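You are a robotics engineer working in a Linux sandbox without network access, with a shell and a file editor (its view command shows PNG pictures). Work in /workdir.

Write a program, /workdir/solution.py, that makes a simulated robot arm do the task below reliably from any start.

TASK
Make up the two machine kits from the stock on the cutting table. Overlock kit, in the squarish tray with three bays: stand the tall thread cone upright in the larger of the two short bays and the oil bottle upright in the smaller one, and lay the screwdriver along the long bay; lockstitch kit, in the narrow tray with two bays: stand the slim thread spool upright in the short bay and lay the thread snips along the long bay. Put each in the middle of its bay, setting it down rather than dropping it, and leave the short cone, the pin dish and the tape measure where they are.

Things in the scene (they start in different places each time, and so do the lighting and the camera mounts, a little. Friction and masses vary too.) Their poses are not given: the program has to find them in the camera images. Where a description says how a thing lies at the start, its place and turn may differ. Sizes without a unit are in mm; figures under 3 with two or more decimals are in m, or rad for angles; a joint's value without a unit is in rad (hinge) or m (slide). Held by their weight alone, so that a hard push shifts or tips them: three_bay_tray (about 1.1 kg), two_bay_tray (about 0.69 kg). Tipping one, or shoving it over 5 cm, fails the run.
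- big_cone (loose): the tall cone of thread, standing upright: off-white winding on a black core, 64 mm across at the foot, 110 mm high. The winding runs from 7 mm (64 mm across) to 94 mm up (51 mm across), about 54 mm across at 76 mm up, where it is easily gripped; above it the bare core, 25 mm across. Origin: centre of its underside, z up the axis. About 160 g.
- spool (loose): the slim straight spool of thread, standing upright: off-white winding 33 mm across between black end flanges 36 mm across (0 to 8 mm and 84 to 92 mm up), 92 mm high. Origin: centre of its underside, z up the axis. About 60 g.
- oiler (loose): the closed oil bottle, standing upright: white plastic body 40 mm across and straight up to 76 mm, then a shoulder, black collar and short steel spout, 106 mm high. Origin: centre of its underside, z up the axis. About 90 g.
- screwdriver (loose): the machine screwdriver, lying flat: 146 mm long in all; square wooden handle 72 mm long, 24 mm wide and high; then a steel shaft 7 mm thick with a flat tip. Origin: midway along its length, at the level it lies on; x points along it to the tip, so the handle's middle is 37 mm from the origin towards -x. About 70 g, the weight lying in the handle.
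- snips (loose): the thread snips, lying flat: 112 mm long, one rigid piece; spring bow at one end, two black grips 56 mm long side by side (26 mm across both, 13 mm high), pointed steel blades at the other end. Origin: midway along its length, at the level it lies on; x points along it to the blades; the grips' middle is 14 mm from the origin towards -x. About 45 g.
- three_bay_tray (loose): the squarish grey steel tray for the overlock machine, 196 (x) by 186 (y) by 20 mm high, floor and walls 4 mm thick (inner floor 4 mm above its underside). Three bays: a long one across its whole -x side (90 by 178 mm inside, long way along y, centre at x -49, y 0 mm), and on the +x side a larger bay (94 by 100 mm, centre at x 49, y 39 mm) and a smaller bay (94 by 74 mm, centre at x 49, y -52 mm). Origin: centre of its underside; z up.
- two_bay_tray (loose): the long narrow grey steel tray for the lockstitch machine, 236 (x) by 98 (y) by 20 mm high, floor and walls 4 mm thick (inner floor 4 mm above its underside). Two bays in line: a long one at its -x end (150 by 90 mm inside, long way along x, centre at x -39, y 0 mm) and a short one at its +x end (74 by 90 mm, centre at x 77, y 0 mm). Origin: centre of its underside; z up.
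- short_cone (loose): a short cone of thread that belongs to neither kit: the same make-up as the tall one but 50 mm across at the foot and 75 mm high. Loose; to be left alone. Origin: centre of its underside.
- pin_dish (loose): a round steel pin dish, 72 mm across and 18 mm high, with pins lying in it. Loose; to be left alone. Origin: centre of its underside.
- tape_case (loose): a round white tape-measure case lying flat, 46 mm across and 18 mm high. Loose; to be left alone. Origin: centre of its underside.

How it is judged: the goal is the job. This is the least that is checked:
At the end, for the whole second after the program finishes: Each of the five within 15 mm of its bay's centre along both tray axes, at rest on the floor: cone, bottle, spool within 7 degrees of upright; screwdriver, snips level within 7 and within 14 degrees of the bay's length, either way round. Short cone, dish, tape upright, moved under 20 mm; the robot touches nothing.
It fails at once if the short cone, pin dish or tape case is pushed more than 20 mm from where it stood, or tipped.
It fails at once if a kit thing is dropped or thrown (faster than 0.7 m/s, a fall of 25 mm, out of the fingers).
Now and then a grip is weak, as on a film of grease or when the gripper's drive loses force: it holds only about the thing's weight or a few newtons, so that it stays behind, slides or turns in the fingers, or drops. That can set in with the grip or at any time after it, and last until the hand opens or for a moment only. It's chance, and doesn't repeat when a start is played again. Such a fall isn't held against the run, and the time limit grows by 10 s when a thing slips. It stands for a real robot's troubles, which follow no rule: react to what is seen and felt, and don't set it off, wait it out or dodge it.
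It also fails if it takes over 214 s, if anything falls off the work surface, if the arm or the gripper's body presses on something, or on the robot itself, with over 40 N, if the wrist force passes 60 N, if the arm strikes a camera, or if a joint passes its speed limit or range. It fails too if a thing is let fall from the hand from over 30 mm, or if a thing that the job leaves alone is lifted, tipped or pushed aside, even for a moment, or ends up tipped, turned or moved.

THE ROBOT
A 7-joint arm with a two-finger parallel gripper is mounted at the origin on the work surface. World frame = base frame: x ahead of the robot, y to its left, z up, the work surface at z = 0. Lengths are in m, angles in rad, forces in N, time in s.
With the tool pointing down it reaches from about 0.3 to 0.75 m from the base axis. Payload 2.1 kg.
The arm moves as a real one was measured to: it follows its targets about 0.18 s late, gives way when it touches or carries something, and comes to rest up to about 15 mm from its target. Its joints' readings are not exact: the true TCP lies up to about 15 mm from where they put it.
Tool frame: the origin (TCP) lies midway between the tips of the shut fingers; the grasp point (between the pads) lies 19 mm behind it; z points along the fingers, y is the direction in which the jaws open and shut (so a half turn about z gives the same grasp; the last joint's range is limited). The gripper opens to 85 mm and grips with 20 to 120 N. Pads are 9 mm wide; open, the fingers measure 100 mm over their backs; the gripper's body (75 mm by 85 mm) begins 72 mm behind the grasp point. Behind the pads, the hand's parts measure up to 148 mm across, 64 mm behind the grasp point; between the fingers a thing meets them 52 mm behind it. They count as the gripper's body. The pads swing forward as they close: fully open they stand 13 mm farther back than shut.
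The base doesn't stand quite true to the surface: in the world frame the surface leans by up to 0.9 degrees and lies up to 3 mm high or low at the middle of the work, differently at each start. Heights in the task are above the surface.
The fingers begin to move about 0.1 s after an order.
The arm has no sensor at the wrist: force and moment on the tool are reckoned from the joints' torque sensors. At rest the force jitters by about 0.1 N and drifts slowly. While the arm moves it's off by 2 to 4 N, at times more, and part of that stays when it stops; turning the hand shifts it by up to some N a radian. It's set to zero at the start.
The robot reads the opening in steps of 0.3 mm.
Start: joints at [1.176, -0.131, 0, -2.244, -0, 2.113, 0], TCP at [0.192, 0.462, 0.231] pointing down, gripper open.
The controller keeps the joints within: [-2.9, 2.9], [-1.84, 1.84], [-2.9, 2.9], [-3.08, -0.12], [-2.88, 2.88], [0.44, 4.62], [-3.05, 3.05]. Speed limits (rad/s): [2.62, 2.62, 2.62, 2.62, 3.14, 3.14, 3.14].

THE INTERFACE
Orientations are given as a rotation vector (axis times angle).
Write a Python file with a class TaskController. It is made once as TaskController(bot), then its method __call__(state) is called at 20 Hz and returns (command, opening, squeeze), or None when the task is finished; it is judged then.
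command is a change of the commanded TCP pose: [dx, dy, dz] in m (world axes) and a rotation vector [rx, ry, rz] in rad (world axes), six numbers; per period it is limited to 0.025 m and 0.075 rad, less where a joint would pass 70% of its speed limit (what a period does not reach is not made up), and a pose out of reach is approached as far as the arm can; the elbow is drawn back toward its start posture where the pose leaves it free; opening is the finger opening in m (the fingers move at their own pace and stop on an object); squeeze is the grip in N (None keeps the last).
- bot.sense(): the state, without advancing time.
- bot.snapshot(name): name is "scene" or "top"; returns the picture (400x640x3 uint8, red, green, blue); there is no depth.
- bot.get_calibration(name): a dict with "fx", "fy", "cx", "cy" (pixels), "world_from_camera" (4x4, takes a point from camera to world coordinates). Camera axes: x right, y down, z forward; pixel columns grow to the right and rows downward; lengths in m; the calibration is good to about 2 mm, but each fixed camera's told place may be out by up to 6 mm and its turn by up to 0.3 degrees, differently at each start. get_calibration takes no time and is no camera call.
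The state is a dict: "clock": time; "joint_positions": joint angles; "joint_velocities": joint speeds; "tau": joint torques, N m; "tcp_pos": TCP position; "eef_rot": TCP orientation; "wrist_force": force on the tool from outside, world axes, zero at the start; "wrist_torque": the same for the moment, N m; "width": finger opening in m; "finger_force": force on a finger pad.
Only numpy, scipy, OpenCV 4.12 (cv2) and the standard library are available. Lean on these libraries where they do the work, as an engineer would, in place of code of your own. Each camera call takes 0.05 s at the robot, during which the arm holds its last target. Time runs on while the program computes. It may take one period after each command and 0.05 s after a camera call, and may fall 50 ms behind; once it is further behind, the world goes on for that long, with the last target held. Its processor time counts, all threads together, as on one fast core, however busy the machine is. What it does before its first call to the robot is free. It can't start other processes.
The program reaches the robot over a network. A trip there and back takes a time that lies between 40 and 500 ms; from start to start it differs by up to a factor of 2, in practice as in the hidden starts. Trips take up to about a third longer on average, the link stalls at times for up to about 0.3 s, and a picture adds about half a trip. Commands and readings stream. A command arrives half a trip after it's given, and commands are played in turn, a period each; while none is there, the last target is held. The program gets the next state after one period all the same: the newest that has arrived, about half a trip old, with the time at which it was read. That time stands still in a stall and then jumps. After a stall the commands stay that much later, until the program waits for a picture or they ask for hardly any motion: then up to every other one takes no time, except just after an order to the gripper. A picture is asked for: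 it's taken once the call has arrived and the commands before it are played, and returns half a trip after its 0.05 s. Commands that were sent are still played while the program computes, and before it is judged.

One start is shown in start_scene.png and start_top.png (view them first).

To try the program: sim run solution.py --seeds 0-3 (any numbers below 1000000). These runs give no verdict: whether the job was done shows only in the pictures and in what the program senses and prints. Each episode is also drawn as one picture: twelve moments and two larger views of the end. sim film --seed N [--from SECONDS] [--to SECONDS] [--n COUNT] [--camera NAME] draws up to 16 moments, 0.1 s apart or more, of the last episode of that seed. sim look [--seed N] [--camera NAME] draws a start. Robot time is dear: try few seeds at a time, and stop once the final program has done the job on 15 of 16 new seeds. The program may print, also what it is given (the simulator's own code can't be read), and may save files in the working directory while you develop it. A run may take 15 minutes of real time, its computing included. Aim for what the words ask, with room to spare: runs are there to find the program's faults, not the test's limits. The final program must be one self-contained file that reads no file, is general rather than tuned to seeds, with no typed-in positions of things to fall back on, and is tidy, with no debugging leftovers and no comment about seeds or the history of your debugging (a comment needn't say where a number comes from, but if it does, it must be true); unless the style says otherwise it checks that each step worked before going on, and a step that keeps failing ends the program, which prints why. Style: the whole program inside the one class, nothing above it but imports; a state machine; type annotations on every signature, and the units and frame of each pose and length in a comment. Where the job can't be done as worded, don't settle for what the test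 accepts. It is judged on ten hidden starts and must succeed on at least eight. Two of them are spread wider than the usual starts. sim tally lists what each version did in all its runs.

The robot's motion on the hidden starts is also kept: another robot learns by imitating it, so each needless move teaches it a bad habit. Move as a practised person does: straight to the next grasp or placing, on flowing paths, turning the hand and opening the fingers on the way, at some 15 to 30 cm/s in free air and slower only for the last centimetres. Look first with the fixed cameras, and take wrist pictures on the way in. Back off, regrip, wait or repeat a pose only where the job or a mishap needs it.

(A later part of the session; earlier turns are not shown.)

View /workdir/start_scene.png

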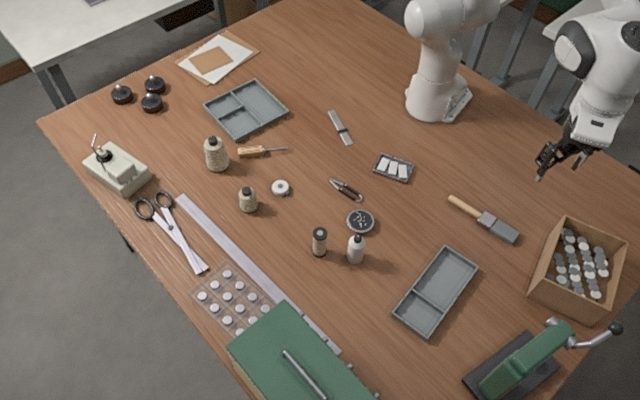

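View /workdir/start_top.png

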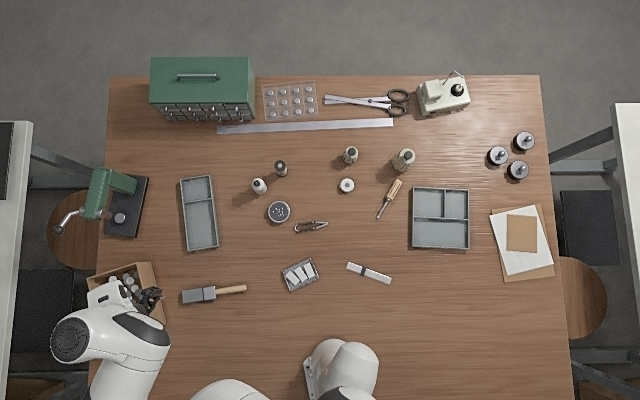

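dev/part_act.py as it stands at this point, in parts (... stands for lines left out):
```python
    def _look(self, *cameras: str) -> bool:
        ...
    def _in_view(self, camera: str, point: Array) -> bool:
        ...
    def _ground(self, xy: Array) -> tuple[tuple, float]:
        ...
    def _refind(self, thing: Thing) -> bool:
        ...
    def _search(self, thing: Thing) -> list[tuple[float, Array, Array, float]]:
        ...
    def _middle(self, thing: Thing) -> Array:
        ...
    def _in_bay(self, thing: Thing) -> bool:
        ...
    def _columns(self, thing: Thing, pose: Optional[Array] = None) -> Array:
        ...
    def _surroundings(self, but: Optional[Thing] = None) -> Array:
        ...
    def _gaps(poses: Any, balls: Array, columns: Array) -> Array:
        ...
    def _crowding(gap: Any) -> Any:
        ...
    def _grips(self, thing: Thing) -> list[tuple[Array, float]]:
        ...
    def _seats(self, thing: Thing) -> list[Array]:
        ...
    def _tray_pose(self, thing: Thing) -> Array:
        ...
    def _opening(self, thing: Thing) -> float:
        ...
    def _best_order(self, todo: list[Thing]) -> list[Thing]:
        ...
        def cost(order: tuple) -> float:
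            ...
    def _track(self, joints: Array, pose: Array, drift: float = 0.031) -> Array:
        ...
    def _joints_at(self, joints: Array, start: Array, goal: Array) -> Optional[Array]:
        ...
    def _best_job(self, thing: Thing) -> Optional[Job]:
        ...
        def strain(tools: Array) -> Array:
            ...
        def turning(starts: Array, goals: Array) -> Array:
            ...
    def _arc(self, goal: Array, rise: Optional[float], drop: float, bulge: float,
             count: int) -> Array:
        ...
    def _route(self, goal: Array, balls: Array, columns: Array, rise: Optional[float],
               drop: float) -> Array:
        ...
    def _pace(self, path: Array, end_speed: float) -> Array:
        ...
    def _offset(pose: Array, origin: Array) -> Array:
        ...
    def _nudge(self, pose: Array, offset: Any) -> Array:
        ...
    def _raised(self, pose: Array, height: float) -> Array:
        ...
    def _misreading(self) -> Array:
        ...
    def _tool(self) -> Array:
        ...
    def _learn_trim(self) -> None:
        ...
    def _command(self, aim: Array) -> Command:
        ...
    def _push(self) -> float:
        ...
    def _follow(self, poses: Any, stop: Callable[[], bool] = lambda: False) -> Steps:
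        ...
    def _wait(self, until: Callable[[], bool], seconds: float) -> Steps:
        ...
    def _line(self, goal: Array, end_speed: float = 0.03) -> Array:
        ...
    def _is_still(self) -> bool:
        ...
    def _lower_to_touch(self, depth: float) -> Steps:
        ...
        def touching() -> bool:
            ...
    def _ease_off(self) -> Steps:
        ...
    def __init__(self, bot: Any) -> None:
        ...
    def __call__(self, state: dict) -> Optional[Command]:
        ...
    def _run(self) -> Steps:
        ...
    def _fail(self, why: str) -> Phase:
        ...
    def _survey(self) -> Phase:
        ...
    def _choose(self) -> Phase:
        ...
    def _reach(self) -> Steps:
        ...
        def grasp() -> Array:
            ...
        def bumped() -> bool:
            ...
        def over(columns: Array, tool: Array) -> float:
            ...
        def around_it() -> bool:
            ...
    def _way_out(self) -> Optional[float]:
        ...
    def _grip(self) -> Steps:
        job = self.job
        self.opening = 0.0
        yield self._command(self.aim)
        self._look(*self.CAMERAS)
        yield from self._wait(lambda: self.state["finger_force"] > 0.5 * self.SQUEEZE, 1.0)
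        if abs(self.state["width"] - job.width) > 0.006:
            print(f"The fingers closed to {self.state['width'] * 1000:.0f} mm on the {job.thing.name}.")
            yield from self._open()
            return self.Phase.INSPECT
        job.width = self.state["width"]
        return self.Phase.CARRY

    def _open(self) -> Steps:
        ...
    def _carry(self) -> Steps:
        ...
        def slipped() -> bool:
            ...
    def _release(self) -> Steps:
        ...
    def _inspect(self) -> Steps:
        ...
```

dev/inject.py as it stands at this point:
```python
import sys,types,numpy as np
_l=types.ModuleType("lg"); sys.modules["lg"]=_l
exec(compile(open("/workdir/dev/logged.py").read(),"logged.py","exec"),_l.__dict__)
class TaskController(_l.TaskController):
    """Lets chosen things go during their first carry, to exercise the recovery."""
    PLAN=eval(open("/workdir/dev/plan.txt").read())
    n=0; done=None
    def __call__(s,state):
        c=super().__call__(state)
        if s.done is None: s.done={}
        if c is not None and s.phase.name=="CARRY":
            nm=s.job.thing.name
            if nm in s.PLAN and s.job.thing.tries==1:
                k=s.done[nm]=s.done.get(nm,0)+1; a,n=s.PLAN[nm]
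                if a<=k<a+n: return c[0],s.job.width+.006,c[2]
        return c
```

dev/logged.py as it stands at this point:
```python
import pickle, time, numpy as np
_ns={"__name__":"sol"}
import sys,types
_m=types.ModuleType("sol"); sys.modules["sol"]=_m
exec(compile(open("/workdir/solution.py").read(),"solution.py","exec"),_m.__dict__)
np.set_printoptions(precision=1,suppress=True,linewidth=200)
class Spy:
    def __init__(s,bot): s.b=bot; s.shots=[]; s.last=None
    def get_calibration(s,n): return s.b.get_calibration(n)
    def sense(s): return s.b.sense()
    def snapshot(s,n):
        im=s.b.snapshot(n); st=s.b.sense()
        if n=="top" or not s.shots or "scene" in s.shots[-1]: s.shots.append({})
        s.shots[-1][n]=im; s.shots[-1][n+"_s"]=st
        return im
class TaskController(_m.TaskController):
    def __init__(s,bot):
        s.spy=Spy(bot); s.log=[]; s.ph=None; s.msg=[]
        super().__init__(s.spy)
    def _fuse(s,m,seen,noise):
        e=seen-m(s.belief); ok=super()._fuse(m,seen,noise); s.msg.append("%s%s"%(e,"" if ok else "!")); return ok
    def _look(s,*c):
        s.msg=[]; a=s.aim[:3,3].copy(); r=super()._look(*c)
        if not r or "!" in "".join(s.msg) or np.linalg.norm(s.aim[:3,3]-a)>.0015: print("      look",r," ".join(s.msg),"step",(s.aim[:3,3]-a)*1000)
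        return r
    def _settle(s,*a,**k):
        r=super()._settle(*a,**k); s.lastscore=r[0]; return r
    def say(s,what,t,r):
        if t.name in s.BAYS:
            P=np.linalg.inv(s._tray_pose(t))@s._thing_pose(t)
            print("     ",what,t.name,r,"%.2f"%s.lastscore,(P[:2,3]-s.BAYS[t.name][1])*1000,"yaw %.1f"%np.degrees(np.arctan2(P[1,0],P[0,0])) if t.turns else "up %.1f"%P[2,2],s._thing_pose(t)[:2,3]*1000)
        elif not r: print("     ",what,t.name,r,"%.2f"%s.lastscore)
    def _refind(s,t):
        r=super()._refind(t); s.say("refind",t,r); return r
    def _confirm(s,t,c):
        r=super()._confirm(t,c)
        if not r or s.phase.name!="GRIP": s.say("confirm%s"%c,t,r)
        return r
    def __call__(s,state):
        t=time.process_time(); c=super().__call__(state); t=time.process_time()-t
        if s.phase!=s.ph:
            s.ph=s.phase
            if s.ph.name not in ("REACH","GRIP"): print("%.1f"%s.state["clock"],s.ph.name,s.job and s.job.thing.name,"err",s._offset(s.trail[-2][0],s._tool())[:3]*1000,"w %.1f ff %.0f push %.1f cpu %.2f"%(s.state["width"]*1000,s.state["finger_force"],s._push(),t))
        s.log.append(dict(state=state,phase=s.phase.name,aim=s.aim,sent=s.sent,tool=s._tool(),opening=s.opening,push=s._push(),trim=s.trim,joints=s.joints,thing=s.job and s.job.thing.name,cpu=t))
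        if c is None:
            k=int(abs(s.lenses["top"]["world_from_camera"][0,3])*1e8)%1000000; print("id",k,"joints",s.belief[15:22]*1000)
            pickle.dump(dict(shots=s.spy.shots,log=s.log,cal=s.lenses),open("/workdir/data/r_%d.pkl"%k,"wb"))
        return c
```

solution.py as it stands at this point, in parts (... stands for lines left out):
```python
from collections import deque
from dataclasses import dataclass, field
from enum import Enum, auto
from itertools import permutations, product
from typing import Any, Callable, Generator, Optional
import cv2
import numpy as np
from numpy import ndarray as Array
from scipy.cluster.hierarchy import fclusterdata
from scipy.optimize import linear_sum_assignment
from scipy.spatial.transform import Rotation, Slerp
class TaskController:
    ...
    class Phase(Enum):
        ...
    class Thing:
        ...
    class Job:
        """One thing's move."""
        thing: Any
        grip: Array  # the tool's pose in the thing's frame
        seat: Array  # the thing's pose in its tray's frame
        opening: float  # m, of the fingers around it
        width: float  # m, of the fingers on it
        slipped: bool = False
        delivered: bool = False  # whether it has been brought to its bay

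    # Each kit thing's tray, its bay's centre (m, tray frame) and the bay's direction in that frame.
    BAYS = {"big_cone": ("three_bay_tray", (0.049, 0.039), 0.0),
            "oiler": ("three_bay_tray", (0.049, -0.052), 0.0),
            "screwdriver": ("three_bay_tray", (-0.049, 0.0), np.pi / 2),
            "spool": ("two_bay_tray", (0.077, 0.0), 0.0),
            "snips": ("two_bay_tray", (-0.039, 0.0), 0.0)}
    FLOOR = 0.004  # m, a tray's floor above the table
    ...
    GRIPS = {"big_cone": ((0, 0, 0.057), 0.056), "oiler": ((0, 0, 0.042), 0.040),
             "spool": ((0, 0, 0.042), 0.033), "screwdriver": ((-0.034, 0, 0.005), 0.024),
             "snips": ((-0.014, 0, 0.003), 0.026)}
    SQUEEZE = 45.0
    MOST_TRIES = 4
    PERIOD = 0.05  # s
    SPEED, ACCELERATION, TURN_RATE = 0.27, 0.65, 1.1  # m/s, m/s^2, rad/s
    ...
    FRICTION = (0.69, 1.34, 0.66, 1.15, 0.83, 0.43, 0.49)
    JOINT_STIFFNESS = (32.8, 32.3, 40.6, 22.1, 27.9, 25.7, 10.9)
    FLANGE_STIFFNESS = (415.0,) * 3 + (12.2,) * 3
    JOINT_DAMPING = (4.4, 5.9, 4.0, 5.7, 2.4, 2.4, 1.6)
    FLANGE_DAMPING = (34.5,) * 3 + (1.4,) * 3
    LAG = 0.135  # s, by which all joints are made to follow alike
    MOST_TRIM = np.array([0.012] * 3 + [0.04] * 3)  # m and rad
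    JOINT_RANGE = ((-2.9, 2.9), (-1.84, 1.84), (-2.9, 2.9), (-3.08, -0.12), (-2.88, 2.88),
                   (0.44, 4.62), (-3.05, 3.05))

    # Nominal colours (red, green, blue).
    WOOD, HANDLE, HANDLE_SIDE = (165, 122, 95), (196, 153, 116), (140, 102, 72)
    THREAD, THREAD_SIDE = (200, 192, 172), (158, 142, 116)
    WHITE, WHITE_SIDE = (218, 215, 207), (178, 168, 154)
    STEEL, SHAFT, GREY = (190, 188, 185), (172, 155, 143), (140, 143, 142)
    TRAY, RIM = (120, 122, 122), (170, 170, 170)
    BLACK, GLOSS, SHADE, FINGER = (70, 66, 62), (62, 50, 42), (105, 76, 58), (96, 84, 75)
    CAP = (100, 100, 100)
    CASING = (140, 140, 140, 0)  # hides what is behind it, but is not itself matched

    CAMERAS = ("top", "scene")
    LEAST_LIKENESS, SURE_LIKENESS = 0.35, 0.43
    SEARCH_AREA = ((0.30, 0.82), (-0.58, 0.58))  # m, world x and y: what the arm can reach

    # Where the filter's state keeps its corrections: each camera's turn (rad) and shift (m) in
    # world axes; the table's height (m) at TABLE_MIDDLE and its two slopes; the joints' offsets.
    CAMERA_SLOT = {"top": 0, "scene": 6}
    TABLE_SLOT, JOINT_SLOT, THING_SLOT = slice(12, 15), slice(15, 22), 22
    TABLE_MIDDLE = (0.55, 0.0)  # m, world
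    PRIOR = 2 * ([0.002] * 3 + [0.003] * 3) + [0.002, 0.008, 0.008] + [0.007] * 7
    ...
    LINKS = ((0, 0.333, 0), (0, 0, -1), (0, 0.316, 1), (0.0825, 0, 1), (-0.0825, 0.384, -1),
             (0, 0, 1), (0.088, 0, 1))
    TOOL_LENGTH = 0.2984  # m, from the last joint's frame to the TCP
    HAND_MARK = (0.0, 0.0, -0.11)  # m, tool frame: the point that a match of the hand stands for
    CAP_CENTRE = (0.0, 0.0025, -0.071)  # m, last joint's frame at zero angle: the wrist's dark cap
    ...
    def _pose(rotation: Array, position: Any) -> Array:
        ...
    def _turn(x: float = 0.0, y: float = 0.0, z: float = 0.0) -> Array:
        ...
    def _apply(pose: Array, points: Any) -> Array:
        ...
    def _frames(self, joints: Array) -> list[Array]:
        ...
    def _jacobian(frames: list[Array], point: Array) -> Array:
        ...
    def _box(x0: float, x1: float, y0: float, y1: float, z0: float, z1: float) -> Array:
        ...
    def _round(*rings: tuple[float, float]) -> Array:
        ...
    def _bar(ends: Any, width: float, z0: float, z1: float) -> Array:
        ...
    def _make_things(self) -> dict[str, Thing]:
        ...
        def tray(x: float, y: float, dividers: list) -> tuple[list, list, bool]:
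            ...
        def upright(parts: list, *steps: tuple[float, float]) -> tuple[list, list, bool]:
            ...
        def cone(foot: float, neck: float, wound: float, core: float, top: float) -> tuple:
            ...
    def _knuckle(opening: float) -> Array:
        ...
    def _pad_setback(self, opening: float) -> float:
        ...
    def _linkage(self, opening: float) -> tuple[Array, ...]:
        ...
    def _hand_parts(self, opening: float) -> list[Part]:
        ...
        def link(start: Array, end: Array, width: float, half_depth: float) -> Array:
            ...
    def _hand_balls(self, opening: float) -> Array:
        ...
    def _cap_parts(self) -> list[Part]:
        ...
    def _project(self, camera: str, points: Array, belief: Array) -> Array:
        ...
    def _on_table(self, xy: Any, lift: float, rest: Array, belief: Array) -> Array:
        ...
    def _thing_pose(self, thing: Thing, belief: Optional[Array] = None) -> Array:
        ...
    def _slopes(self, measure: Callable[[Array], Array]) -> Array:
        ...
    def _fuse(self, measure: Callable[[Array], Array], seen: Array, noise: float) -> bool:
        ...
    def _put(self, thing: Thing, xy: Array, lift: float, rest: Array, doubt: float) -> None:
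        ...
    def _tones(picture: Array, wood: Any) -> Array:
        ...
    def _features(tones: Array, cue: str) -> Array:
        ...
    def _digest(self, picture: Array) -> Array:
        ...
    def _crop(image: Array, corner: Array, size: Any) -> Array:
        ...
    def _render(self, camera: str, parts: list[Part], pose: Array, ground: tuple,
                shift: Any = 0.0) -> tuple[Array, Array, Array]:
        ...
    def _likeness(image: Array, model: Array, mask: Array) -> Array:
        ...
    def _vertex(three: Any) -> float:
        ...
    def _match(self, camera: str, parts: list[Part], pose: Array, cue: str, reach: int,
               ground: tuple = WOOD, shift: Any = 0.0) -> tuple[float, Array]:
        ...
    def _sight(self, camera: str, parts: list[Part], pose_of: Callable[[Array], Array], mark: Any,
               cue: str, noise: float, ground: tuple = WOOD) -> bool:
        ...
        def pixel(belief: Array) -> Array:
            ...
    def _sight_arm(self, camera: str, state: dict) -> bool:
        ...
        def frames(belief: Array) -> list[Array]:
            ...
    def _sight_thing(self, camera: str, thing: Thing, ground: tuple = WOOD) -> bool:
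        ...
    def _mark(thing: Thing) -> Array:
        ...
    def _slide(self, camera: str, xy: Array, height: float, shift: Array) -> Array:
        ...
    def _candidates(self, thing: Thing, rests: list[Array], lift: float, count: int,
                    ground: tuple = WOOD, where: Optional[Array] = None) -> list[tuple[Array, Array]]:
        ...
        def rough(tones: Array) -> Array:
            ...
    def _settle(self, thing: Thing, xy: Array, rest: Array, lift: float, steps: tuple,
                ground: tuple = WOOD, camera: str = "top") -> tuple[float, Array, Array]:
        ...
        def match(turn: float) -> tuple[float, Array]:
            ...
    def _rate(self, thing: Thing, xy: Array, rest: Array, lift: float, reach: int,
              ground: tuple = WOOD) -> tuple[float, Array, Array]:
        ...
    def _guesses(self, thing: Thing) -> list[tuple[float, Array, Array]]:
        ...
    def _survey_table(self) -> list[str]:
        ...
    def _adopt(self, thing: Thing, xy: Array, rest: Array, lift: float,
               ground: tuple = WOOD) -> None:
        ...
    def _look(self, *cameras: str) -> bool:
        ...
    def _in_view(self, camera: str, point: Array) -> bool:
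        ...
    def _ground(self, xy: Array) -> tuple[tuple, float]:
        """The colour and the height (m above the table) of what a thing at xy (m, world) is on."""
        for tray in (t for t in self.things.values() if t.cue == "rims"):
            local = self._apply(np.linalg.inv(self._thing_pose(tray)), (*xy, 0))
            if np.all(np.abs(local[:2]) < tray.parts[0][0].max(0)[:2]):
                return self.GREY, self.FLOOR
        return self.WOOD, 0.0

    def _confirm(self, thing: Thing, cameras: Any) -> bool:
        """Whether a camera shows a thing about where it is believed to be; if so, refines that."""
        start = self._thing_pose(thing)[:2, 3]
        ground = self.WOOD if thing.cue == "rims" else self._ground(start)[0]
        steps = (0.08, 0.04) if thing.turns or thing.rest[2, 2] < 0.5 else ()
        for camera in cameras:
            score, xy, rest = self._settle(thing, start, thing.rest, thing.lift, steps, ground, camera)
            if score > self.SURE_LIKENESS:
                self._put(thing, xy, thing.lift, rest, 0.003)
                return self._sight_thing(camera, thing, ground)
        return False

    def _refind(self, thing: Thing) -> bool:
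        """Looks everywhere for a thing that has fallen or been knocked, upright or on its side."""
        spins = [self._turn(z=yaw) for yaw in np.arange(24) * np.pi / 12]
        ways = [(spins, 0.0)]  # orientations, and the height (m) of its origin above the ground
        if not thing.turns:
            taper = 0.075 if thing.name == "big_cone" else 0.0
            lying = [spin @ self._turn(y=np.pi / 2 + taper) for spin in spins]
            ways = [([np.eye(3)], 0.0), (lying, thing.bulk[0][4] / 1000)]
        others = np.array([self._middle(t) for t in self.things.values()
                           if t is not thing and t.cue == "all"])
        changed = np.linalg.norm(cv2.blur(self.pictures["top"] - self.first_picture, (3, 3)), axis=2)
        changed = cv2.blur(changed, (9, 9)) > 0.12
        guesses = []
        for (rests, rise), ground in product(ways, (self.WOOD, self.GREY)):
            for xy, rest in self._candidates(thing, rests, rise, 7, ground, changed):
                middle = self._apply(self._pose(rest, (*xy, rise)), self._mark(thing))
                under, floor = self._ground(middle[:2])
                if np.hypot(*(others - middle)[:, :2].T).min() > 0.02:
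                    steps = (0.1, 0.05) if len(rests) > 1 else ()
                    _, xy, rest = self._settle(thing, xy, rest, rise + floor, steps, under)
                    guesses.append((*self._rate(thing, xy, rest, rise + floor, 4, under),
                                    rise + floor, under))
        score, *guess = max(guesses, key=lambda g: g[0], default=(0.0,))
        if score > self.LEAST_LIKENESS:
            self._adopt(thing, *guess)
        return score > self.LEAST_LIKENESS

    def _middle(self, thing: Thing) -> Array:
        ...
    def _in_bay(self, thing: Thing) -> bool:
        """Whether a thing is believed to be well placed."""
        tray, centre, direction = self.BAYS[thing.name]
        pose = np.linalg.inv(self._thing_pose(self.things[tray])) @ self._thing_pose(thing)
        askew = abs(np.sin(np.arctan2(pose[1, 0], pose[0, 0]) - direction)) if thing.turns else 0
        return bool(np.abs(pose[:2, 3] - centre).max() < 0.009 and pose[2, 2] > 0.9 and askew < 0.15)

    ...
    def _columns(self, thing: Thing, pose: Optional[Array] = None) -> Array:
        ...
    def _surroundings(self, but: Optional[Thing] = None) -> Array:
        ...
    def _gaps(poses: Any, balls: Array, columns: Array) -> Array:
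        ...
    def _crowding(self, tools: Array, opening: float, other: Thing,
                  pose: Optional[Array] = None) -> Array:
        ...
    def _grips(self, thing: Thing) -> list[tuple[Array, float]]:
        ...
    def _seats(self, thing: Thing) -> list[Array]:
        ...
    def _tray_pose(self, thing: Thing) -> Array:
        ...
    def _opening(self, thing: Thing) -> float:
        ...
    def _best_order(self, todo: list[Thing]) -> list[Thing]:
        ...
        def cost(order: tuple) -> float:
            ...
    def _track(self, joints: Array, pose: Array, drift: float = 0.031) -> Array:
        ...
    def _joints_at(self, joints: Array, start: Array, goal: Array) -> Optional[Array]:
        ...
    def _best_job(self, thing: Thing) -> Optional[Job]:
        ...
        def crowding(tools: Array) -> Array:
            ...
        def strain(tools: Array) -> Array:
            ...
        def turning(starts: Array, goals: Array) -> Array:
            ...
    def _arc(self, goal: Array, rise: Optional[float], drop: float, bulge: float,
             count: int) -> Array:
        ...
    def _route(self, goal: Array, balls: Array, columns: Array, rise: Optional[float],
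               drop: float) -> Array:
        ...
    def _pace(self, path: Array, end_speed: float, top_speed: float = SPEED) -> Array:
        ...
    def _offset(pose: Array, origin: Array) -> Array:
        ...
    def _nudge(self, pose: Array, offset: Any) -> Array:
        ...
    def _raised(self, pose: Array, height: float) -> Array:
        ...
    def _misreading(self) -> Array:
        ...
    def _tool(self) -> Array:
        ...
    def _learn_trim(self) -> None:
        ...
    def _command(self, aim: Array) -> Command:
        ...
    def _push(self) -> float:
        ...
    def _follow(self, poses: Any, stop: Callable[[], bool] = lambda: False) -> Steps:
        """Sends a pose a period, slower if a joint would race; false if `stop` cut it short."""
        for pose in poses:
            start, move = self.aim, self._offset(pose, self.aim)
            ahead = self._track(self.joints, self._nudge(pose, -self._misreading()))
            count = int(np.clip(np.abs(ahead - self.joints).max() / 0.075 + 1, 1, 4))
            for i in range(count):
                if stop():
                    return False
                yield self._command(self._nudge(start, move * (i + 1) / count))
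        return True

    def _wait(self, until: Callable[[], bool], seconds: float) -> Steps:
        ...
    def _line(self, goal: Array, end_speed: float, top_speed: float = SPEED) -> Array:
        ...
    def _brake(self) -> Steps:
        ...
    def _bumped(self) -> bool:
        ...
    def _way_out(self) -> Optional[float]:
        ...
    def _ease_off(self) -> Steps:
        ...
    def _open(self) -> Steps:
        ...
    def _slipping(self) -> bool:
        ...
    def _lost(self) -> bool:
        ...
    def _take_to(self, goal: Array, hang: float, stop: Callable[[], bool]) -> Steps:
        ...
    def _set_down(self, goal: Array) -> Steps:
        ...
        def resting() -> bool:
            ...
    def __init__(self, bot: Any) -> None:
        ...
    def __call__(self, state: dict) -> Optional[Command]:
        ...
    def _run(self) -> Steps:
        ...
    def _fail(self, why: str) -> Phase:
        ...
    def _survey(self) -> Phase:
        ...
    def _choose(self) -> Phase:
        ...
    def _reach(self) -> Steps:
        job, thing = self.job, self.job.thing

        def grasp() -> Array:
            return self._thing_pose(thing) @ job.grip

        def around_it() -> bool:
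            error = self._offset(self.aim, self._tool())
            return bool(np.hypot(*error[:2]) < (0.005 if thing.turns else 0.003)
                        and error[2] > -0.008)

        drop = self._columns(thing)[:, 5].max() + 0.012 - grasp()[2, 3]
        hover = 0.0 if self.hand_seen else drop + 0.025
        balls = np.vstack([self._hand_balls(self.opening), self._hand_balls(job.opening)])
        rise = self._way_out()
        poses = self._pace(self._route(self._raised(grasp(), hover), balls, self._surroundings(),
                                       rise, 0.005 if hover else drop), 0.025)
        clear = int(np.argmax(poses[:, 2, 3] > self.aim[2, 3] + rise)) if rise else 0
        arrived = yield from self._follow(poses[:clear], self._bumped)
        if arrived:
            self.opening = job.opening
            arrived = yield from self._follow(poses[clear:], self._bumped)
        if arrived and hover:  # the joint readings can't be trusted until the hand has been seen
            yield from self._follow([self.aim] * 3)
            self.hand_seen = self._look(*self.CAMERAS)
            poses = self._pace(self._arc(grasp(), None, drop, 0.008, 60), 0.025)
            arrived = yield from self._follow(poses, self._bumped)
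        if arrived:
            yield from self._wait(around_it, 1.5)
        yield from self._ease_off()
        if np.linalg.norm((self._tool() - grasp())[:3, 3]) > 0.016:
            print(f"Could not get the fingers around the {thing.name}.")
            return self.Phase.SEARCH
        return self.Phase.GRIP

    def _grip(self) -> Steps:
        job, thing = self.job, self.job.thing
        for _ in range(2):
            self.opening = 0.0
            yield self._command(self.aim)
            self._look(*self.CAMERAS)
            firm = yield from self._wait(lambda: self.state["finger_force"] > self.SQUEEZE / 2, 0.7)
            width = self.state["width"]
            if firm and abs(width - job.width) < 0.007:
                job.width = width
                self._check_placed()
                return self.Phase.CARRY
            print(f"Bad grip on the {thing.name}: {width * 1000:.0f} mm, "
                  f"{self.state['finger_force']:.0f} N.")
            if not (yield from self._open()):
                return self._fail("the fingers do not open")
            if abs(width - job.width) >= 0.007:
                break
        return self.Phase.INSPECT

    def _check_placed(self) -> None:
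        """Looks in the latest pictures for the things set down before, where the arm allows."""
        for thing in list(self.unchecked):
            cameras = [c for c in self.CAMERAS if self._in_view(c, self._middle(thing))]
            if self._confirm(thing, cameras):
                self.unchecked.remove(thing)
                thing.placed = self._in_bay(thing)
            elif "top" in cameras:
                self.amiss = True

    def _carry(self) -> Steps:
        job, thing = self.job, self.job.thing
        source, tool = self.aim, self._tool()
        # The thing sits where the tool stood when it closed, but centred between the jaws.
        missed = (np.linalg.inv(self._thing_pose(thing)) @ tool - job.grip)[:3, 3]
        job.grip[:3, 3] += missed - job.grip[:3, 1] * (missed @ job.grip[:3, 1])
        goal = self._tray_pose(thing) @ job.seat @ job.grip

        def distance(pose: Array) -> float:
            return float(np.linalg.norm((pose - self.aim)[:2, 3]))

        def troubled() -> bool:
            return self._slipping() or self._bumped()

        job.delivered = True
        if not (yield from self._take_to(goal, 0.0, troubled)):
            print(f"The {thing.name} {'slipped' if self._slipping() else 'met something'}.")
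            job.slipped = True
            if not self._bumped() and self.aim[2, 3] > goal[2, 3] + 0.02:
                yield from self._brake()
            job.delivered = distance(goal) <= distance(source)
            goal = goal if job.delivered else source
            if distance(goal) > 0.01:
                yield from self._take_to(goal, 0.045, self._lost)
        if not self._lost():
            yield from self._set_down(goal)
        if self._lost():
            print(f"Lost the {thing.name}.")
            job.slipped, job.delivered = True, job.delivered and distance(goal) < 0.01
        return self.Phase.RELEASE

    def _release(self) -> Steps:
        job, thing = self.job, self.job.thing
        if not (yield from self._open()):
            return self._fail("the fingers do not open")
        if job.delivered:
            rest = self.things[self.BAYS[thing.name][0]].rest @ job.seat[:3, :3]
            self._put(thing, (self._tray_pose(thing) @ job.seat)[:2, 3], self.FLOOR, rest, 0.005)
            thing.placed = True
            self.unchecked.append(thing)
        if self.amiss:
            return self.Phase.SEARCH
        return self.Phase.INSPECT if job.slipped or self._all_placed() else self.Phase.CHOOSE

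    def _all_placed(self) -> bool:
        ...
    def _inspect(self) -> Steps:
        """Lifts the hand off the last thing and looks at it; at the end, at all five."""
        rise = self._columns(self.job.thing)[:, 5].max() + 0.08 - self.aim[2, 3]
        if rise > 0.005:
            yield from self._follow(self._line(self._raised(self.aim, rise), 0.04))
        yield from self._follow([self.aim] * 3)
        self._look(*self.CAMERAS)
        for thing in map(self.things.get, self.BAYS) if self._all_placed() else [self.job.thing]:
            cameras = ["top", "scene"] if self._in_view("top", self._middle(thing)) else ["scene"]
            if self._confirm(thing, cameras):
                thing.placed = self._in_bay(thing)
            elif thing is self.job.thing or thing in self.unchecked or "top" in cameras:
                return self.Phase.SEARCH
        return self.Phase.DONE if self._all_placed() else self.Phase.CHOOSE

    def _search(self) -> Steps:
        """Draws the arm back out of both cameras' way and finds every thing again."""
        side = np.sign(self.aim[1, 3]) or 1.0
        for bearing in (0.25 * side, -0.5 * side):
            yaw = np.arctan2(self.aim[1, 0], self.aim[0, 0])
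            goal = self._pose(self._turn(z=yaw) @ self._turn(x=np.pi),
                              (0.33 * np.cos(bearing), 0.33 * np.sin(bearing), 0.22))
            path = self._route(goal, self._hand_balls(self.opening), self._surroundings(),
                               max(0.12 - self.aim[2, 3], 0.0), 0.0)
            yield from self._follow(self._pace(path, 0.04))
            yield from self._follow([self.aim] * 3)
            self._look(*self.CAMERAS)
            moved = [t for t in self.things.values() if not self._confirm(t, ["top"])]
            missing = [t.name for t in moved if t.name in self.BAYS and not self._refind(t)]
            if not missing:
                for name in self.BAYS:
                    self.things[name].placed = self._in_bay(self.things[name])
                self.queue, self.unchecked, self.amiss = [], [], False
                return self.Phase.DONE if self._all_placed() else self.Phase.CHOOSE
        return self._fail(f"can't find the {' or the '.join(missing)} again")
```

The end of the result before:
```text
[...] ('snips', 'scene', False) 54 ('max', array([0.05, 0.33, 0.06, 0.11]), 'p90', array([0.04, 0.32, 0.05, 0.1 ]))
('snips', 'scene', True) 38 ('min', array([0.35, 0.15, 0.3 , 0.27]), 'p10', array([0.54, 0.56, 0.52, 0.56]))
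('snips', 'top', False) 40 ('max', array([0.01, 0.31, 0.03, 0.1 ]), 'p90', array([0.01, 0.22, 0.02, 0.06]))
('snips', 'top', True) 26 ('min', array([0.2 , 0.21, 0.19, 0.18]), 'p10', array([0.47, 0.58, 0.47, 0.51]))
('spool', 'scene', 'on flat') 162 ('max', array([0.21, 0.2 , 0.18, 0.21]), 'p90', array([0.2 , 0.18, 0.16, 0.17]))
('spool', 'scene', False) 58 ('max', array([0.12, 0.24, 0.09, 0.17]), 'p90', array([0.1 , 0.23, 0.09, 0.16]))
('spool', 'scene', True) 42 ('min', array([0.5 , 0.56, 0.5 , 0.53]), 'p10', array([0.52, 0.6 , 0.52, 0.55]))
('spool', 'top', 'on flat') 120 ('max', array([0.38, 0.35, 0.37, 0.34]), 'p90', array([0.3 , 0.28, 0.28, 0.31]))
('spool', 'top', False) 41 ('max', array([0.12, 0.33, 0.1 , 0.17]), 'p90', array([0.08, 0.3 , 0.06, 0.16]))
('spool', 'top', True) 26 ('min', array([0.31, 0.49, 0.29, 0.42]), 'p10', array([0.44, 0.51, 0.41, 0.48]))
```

```bash
cd /workdir && cat > dev/p2.py <<'E'
s=open('solution.py').read()
def rep(a,b):
    global s
    assert s.count(a)==1,(s.count(a),a); s=s.replace(a,b)
def between(a,b,new):
    global s
    i=s.index(a); j=s.index(b,i); s=s[:i]+new+s[j:]
rep('''    LEAST_LIKENESS, SURE_LIKENESS = 0.35, 0.43
''','''    FAINT_LIKENESS, LEAST_LIKENESS, SURE_LIKENESS = 0.26, 0.35, 0.43
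''')
between('    def _confirm(','    def _refind(','''    def _confirm(self, thing: Thing, cameras: Any, expected: bool) -> bool:
        """Whether a camera shows a thing about where it is believed to be; if so, refines that.

        Glare and shade weaken a likeness. For a thing that is `expected`, because nothing went
        wrong with it, a faint one will do if it lies right at the believed place.
        """
        start = self._thing_pose(thing)[:2, 3]
        ground = self.WOOD if thing.cue == "rims" else self._ground(start)[0]
        steps = (0.08, 0.04) if thing.turns or thing.rest[2, 2] < 0.5 else ()
        faint = False
        for camera in cameras:
            score, xy, rest = self._settle(thing, start, thing.rest, thing.lift, steps, ground, camera)
            if score > self.SURE_LIKENESS:
                self._put(thing, xy, thing.lift, rest, 0.003)
                self._sight_thing(camera, thing, ground)
                return True
            faint |= score > self.FAINT_LIKENESS and np.linalg.norm(xy - start) < 0.009
        return expected and faint

''')
rep('''        others = np.array([self._middle(t) for t in self.things.values()
                           if t is not thing and t.cue == "all"])
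''','''        others = np.vstack([self._columns(t) for t in self.things.values()
                            if t is not thing and t.cue == "all"])
''')
rep('''                if np.hypot(*(others - middle)[:, :2].T).min() > 0.02:
''','''                foot = self._pose(np.eye(3), (*middle[:2], 0))
                if self._gaps([foot], np.zeros((1, 4)), others).min() > 0.004:
''')
rep('''            if self._confirm(thing, cameras):
                self.unchecked.remove(thing)
                thing.placed = self._in_bay(thing)
            elif "top" in cameras:
''','''            if self._confirm(thing, cameras, expected=True):
                self.unchecked.remove(thing)
                thing.placed = self._in_bay(thing)
            elif "top" in cameras:
''')
rep('''            if self._confirm(thing, cameras):
                thing.placed = self._in_bay(thing)
            elif thing is self.job.thing or thing in self.unchecked or "top" in cameras:
''','''            if self._confirm(thing, cameras, thing is not job.thing or not job.troubled):
                thing.placed = self._in_bay(thing)
            elif thing is job.thing or thing in self.unchecked or "top" in cameras:
''')
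rep('''        rise = self._columns(self.job.thing)[:, 5].max() + 0.08 - self.aim[2, 3]
''','''        job = self.job
        rise = self._columns(job.thing)[:, 5].max() + 0.08 - self.aim[2, 3]
''')
rep("if self._all_placed() else [self.job.thing]:","if self._all_placed() else [job.thing]:")
rep("        slipped: bool = False\n","        troubled: bool = False  # whether anything went wrong with it\n")
s=s.replace("job.slipped","job.troubled")
rep('''        def troubled() -> bool:
            return self._slipping() or self._bumped()

''','')
rep("self._take_to(goal, 0.0, troubled)","self._take_to(goal, 0.0, lambda: self._slipping() or self._bumped())")
rep('''                break
        return self.Phase.INSPECT
''','''                break
        job.troubled = True
        return self.Phase.INSPECT
''')
rep('''            moved = [t for t in self.things.values() if not self._confirm(t, ["top"])]
            missing = [t.name for t in moved if t.name in self.BAYS and not self._refind(t)]
''','''            moved = [t for t in self.things.values()
                     if not self._confirm(t, self.CAMERAS, t is not job.thing or not job.troubled)]
            missing = [t.name for t in moved if t.name in self.BAYS and not self._refind(t)]
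''')
rep("        side = np.sign(self.aim[1, 3]) or 1.0\n","        job, side = self.job, np.sign(self.aim[1, 3]) or 1.0\n")
rep('''            print(f"Could not get the fingers around the {thing.name}.")
''','''            print(f"Could not get the fingers around the {thing.name}.")
            job.troubled = True
''')
rep("count = int(np.clip(np.abs(ahead - self.joints).max() / 0.075 + 1, 1, 4))",
    "haste = np.abs(ahead - self.joints) / self.PERIOD / self.JOINT_SPEED\n            count = int(np.clip(haste.max() / 0.58 + 1, 1, 4))")
rep("                   (0.44, 4.62), (-3.05, 3.05))\n","                   (0.44, 4.62), (-3.05, 3.05))\n    JOINT_SPEED = (2.62,) * 4 + (3.14,) * 3  # rad/s, the limits\n")
rep("< 0.009 and pose[2, 2] > 0.9","< 0.01 and pose[2, 2] > 0.9")
open('solution.py','w').write(s)
l=open('dev/logged.py').read()
l=l.replace("def _confirm(s,t,c):\n        r=super()._confirm(t,c)","def _confirm(s,t,c,expected):\n        r=super()._confirm(t,c,expected)")
open('dev/logged.py','w').write(l)
E
python3 dev/p2.py; echo '{"big_cone":(26,8),"oiler":(30,6),"screwdriver":(30,5)}' > dev/plan.txt; sim run dev/inject.py --seeds 5-6
```

```text
seed 5: stopped at 31.47 s: the program stopped with an error, or used up its computing time (31.47 s, 1.43 s of it while the program computed)
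  peaks (forces smoothed over 0.04 s; joint_speed as a share of its limit): {'wrist_N': 13.68, 'joint_speed': 0.35}
  printed:
    Traceback (most recent call last):
      File "/workdir/dev/inject.py", line 9, in __call__
        c=super().__call__(state)
      File "logged.py", line 40, in __call__
      File "solution.py", line 1074, in __call__
        return next(self.steps, None)
      File "solution.py", line 1083, in _run
        self.phase = outcome if isinstance(outcome, phase) else (yield from outcome)
                                                                 ^^^^^^^^^^^^^^^^^^
      File "solution.py", line 1253, in _search
        if not self._confirm(t, self.CAMERAS, t is not job.thing or not job.troubled)]
               ~~~~~~~~~~~~~^^^^^^^^^^^^^^^^^^^^^^^^^^^^^^^^^^^^^^^^^^^^^^^^^^^^^^^^^
      File "logged.py", line 37, in _confirm
    TypeError: not all arguments converted during string formatting
          look True [0.3 0.3] [0.9 1.9] [0.3 0. ] step [-3.6  0.8 -2.8]
    7.7 CARRY snips err [-1.4 -0.3  2.2] w 23.2 ff 46 push -1.9 cpu 0.04
    9.8 RELEASE snips err [-1.   1.5 -5. ] w 23.2 ff 46 push 4.9 cpu 0.00
          look True [ 0.4 -0. ] [-0.2  1. ] [0.3 0.5] step [-0.4  1.  -1.4]
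    14.0 CARRY big_cone err [-0.8 -0.7  0.3] w 52.6 ff 51 push 0.4 cpu 0.08
    The big_cone slipped.
    19.1 RELEASE big_cone err [-2.7  0.9 -2.6] w 43.3 ff 47 push 13.8 cpu 0.00
    19.6 INSPECT big_cone err [ 1.9 -1.  -2.7] w 63.0 ff 0 push 8.4 cpu 0.02
          confirm['scene'] big_cone True 0.44 [-1.5 -6.7] up 1.0 [ 566. -291.]
    Bad grip on the spool: 0 mm, 0 N.
    26.1 INSPECT spool err [-0.4 -0.   1.4] w 43.3 ff 0 push -0.0 cpu 0.00
          confirm['scene'] spool False 0.10 [  94.5 -400.6] up 1.0 [ 620.8 -105.5]
    28.3 SEARCH spool err [ 2.6 -0.4 -1.2] w 63.0 ff 0 push -1.1 cpu 0.04
seed 6: stopped at 14.97 s: the program stopped with an error, or used up its computing time (14.97 s, 1.18 s of it while the program computed)
  peaks (forces smoothed over 0.04 s; joint_speed as a share of its limit): {'wrist_N': 5.06, 'joint_speed': 0.32}
  printed:
    Traceback (most recent call last):
      File "/workdir/dev/inject.py", line 9, in __call__
        c=super().__call__(state)
      File "logged.py", line 40, in __call__
      File "solution.py", line 1074, in __call__
        return next(self.steps, None)
      File "solution.py", line 1083, in _run
        self.phase = outcome if isinstance(outcome, phase) else (yield from outcome)
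                                                                 ^^^^^^^^^^^^^^^^^^
      File "solution.py", line 1253, in _search
        if not self._confirm(t, self.CAMERAS, t is not job.thing or not job.troubled)]
               ~~~~~~~~~~~~~^^^^^^^^^^^^^^^^^^^^^^^^^^^^^^^^^^^^^^^^^^^^^^^^^^^^^^^^^
      File "logged.py", line 37, in _confirm
    TypeError: not all arguments converted during string formatting
          look True [-1.1  0.2] [-1.   0.9] [0.8 0.7] step [-2.8  4.  -3. ]
    7.2 CARRY oiler err [-0.1  0.8  0.7] w 38.4 ff 46 push -0.2 cpu 0.04
    The oiler slipped.
    Lost the oiler.
    9.7 RELEASE oiler err [ 1.9 -2.4 -1.4] w 0.0 ff 0 push 1.1 cpu 0.00
    10.3 INSPECT oiler err [-0.5  1.1  2.2] w 47.1 ff 0 push 0.3 cpu 0.00
          look True [0.7 0.9] [-0.3  0. ] [0.7 0.3] step [-0.8  1.9 -0.7]
          confirm['scene'] oiler False 0.13 [ 0.  -1.6] up 1.0 [577.9 304.4]
    12.1 SEARCH oiler err [ 1.6  2.1 -1.5] w 69.9 ff 0 push -0.5 cpu 0.05
seed 5 drawn, picture: /workdir/pics/film_42_5.png
seed 6 drawn, picture: /workdir/pics/film_42_6.png
2 run
```

```bash
cd /workdir && sed -i 's/"confirm%s"%c/"confirm%s"%(c,)/' dev/logged.py && sim film --seed 5 --from 14.5 --to 20.5 --n 16 --camera scene
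```

View /workdir/pics/film_42_5.png

```text
picture: /workdir/pics/part_0_5.png
```

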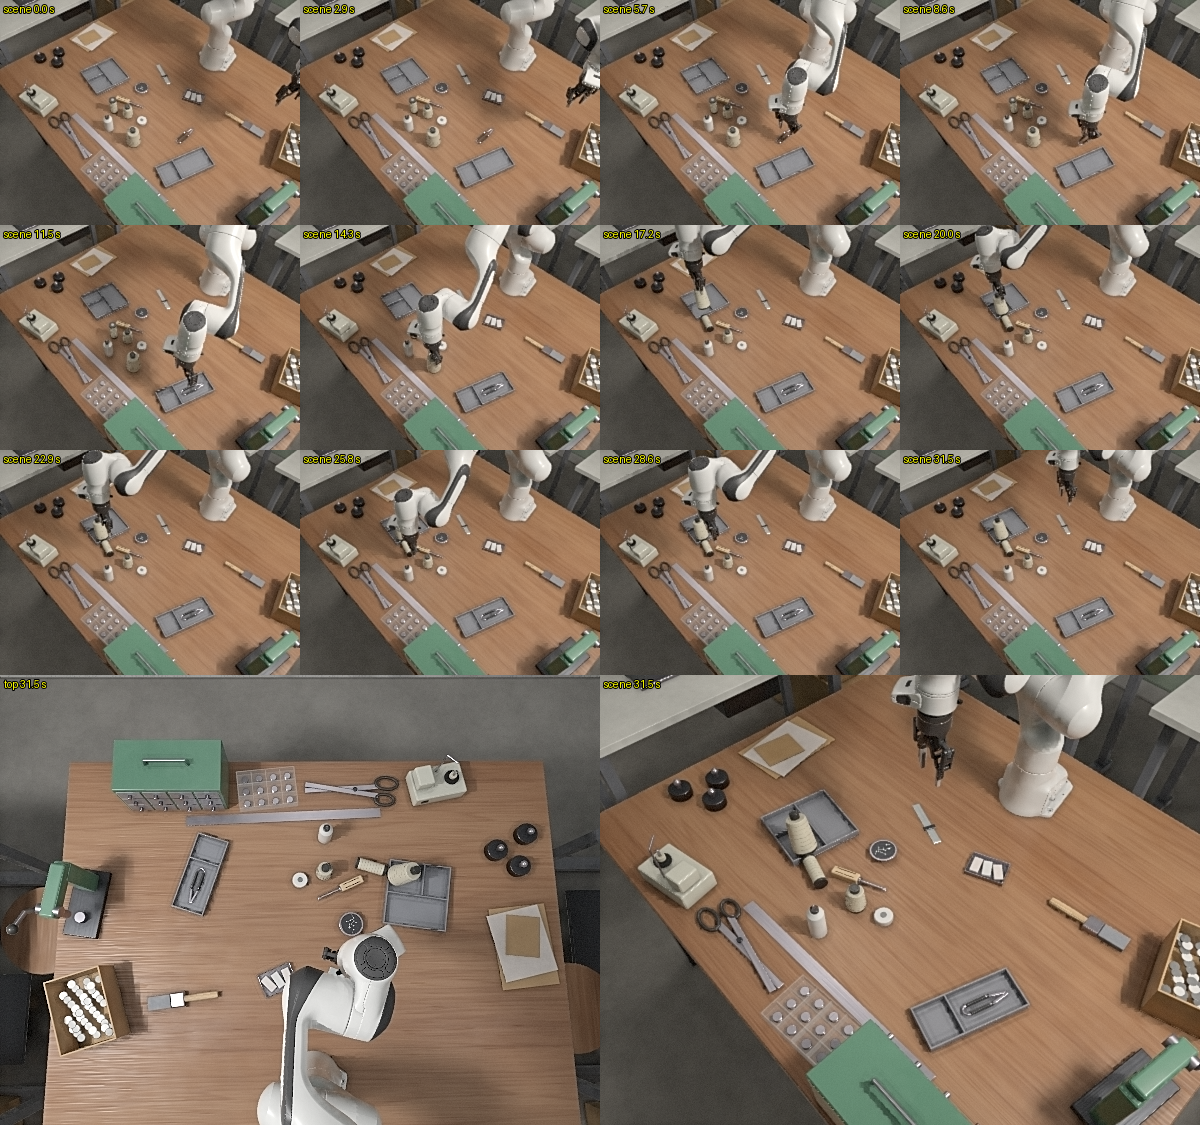

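View /workdir/pics/part_0_5.png

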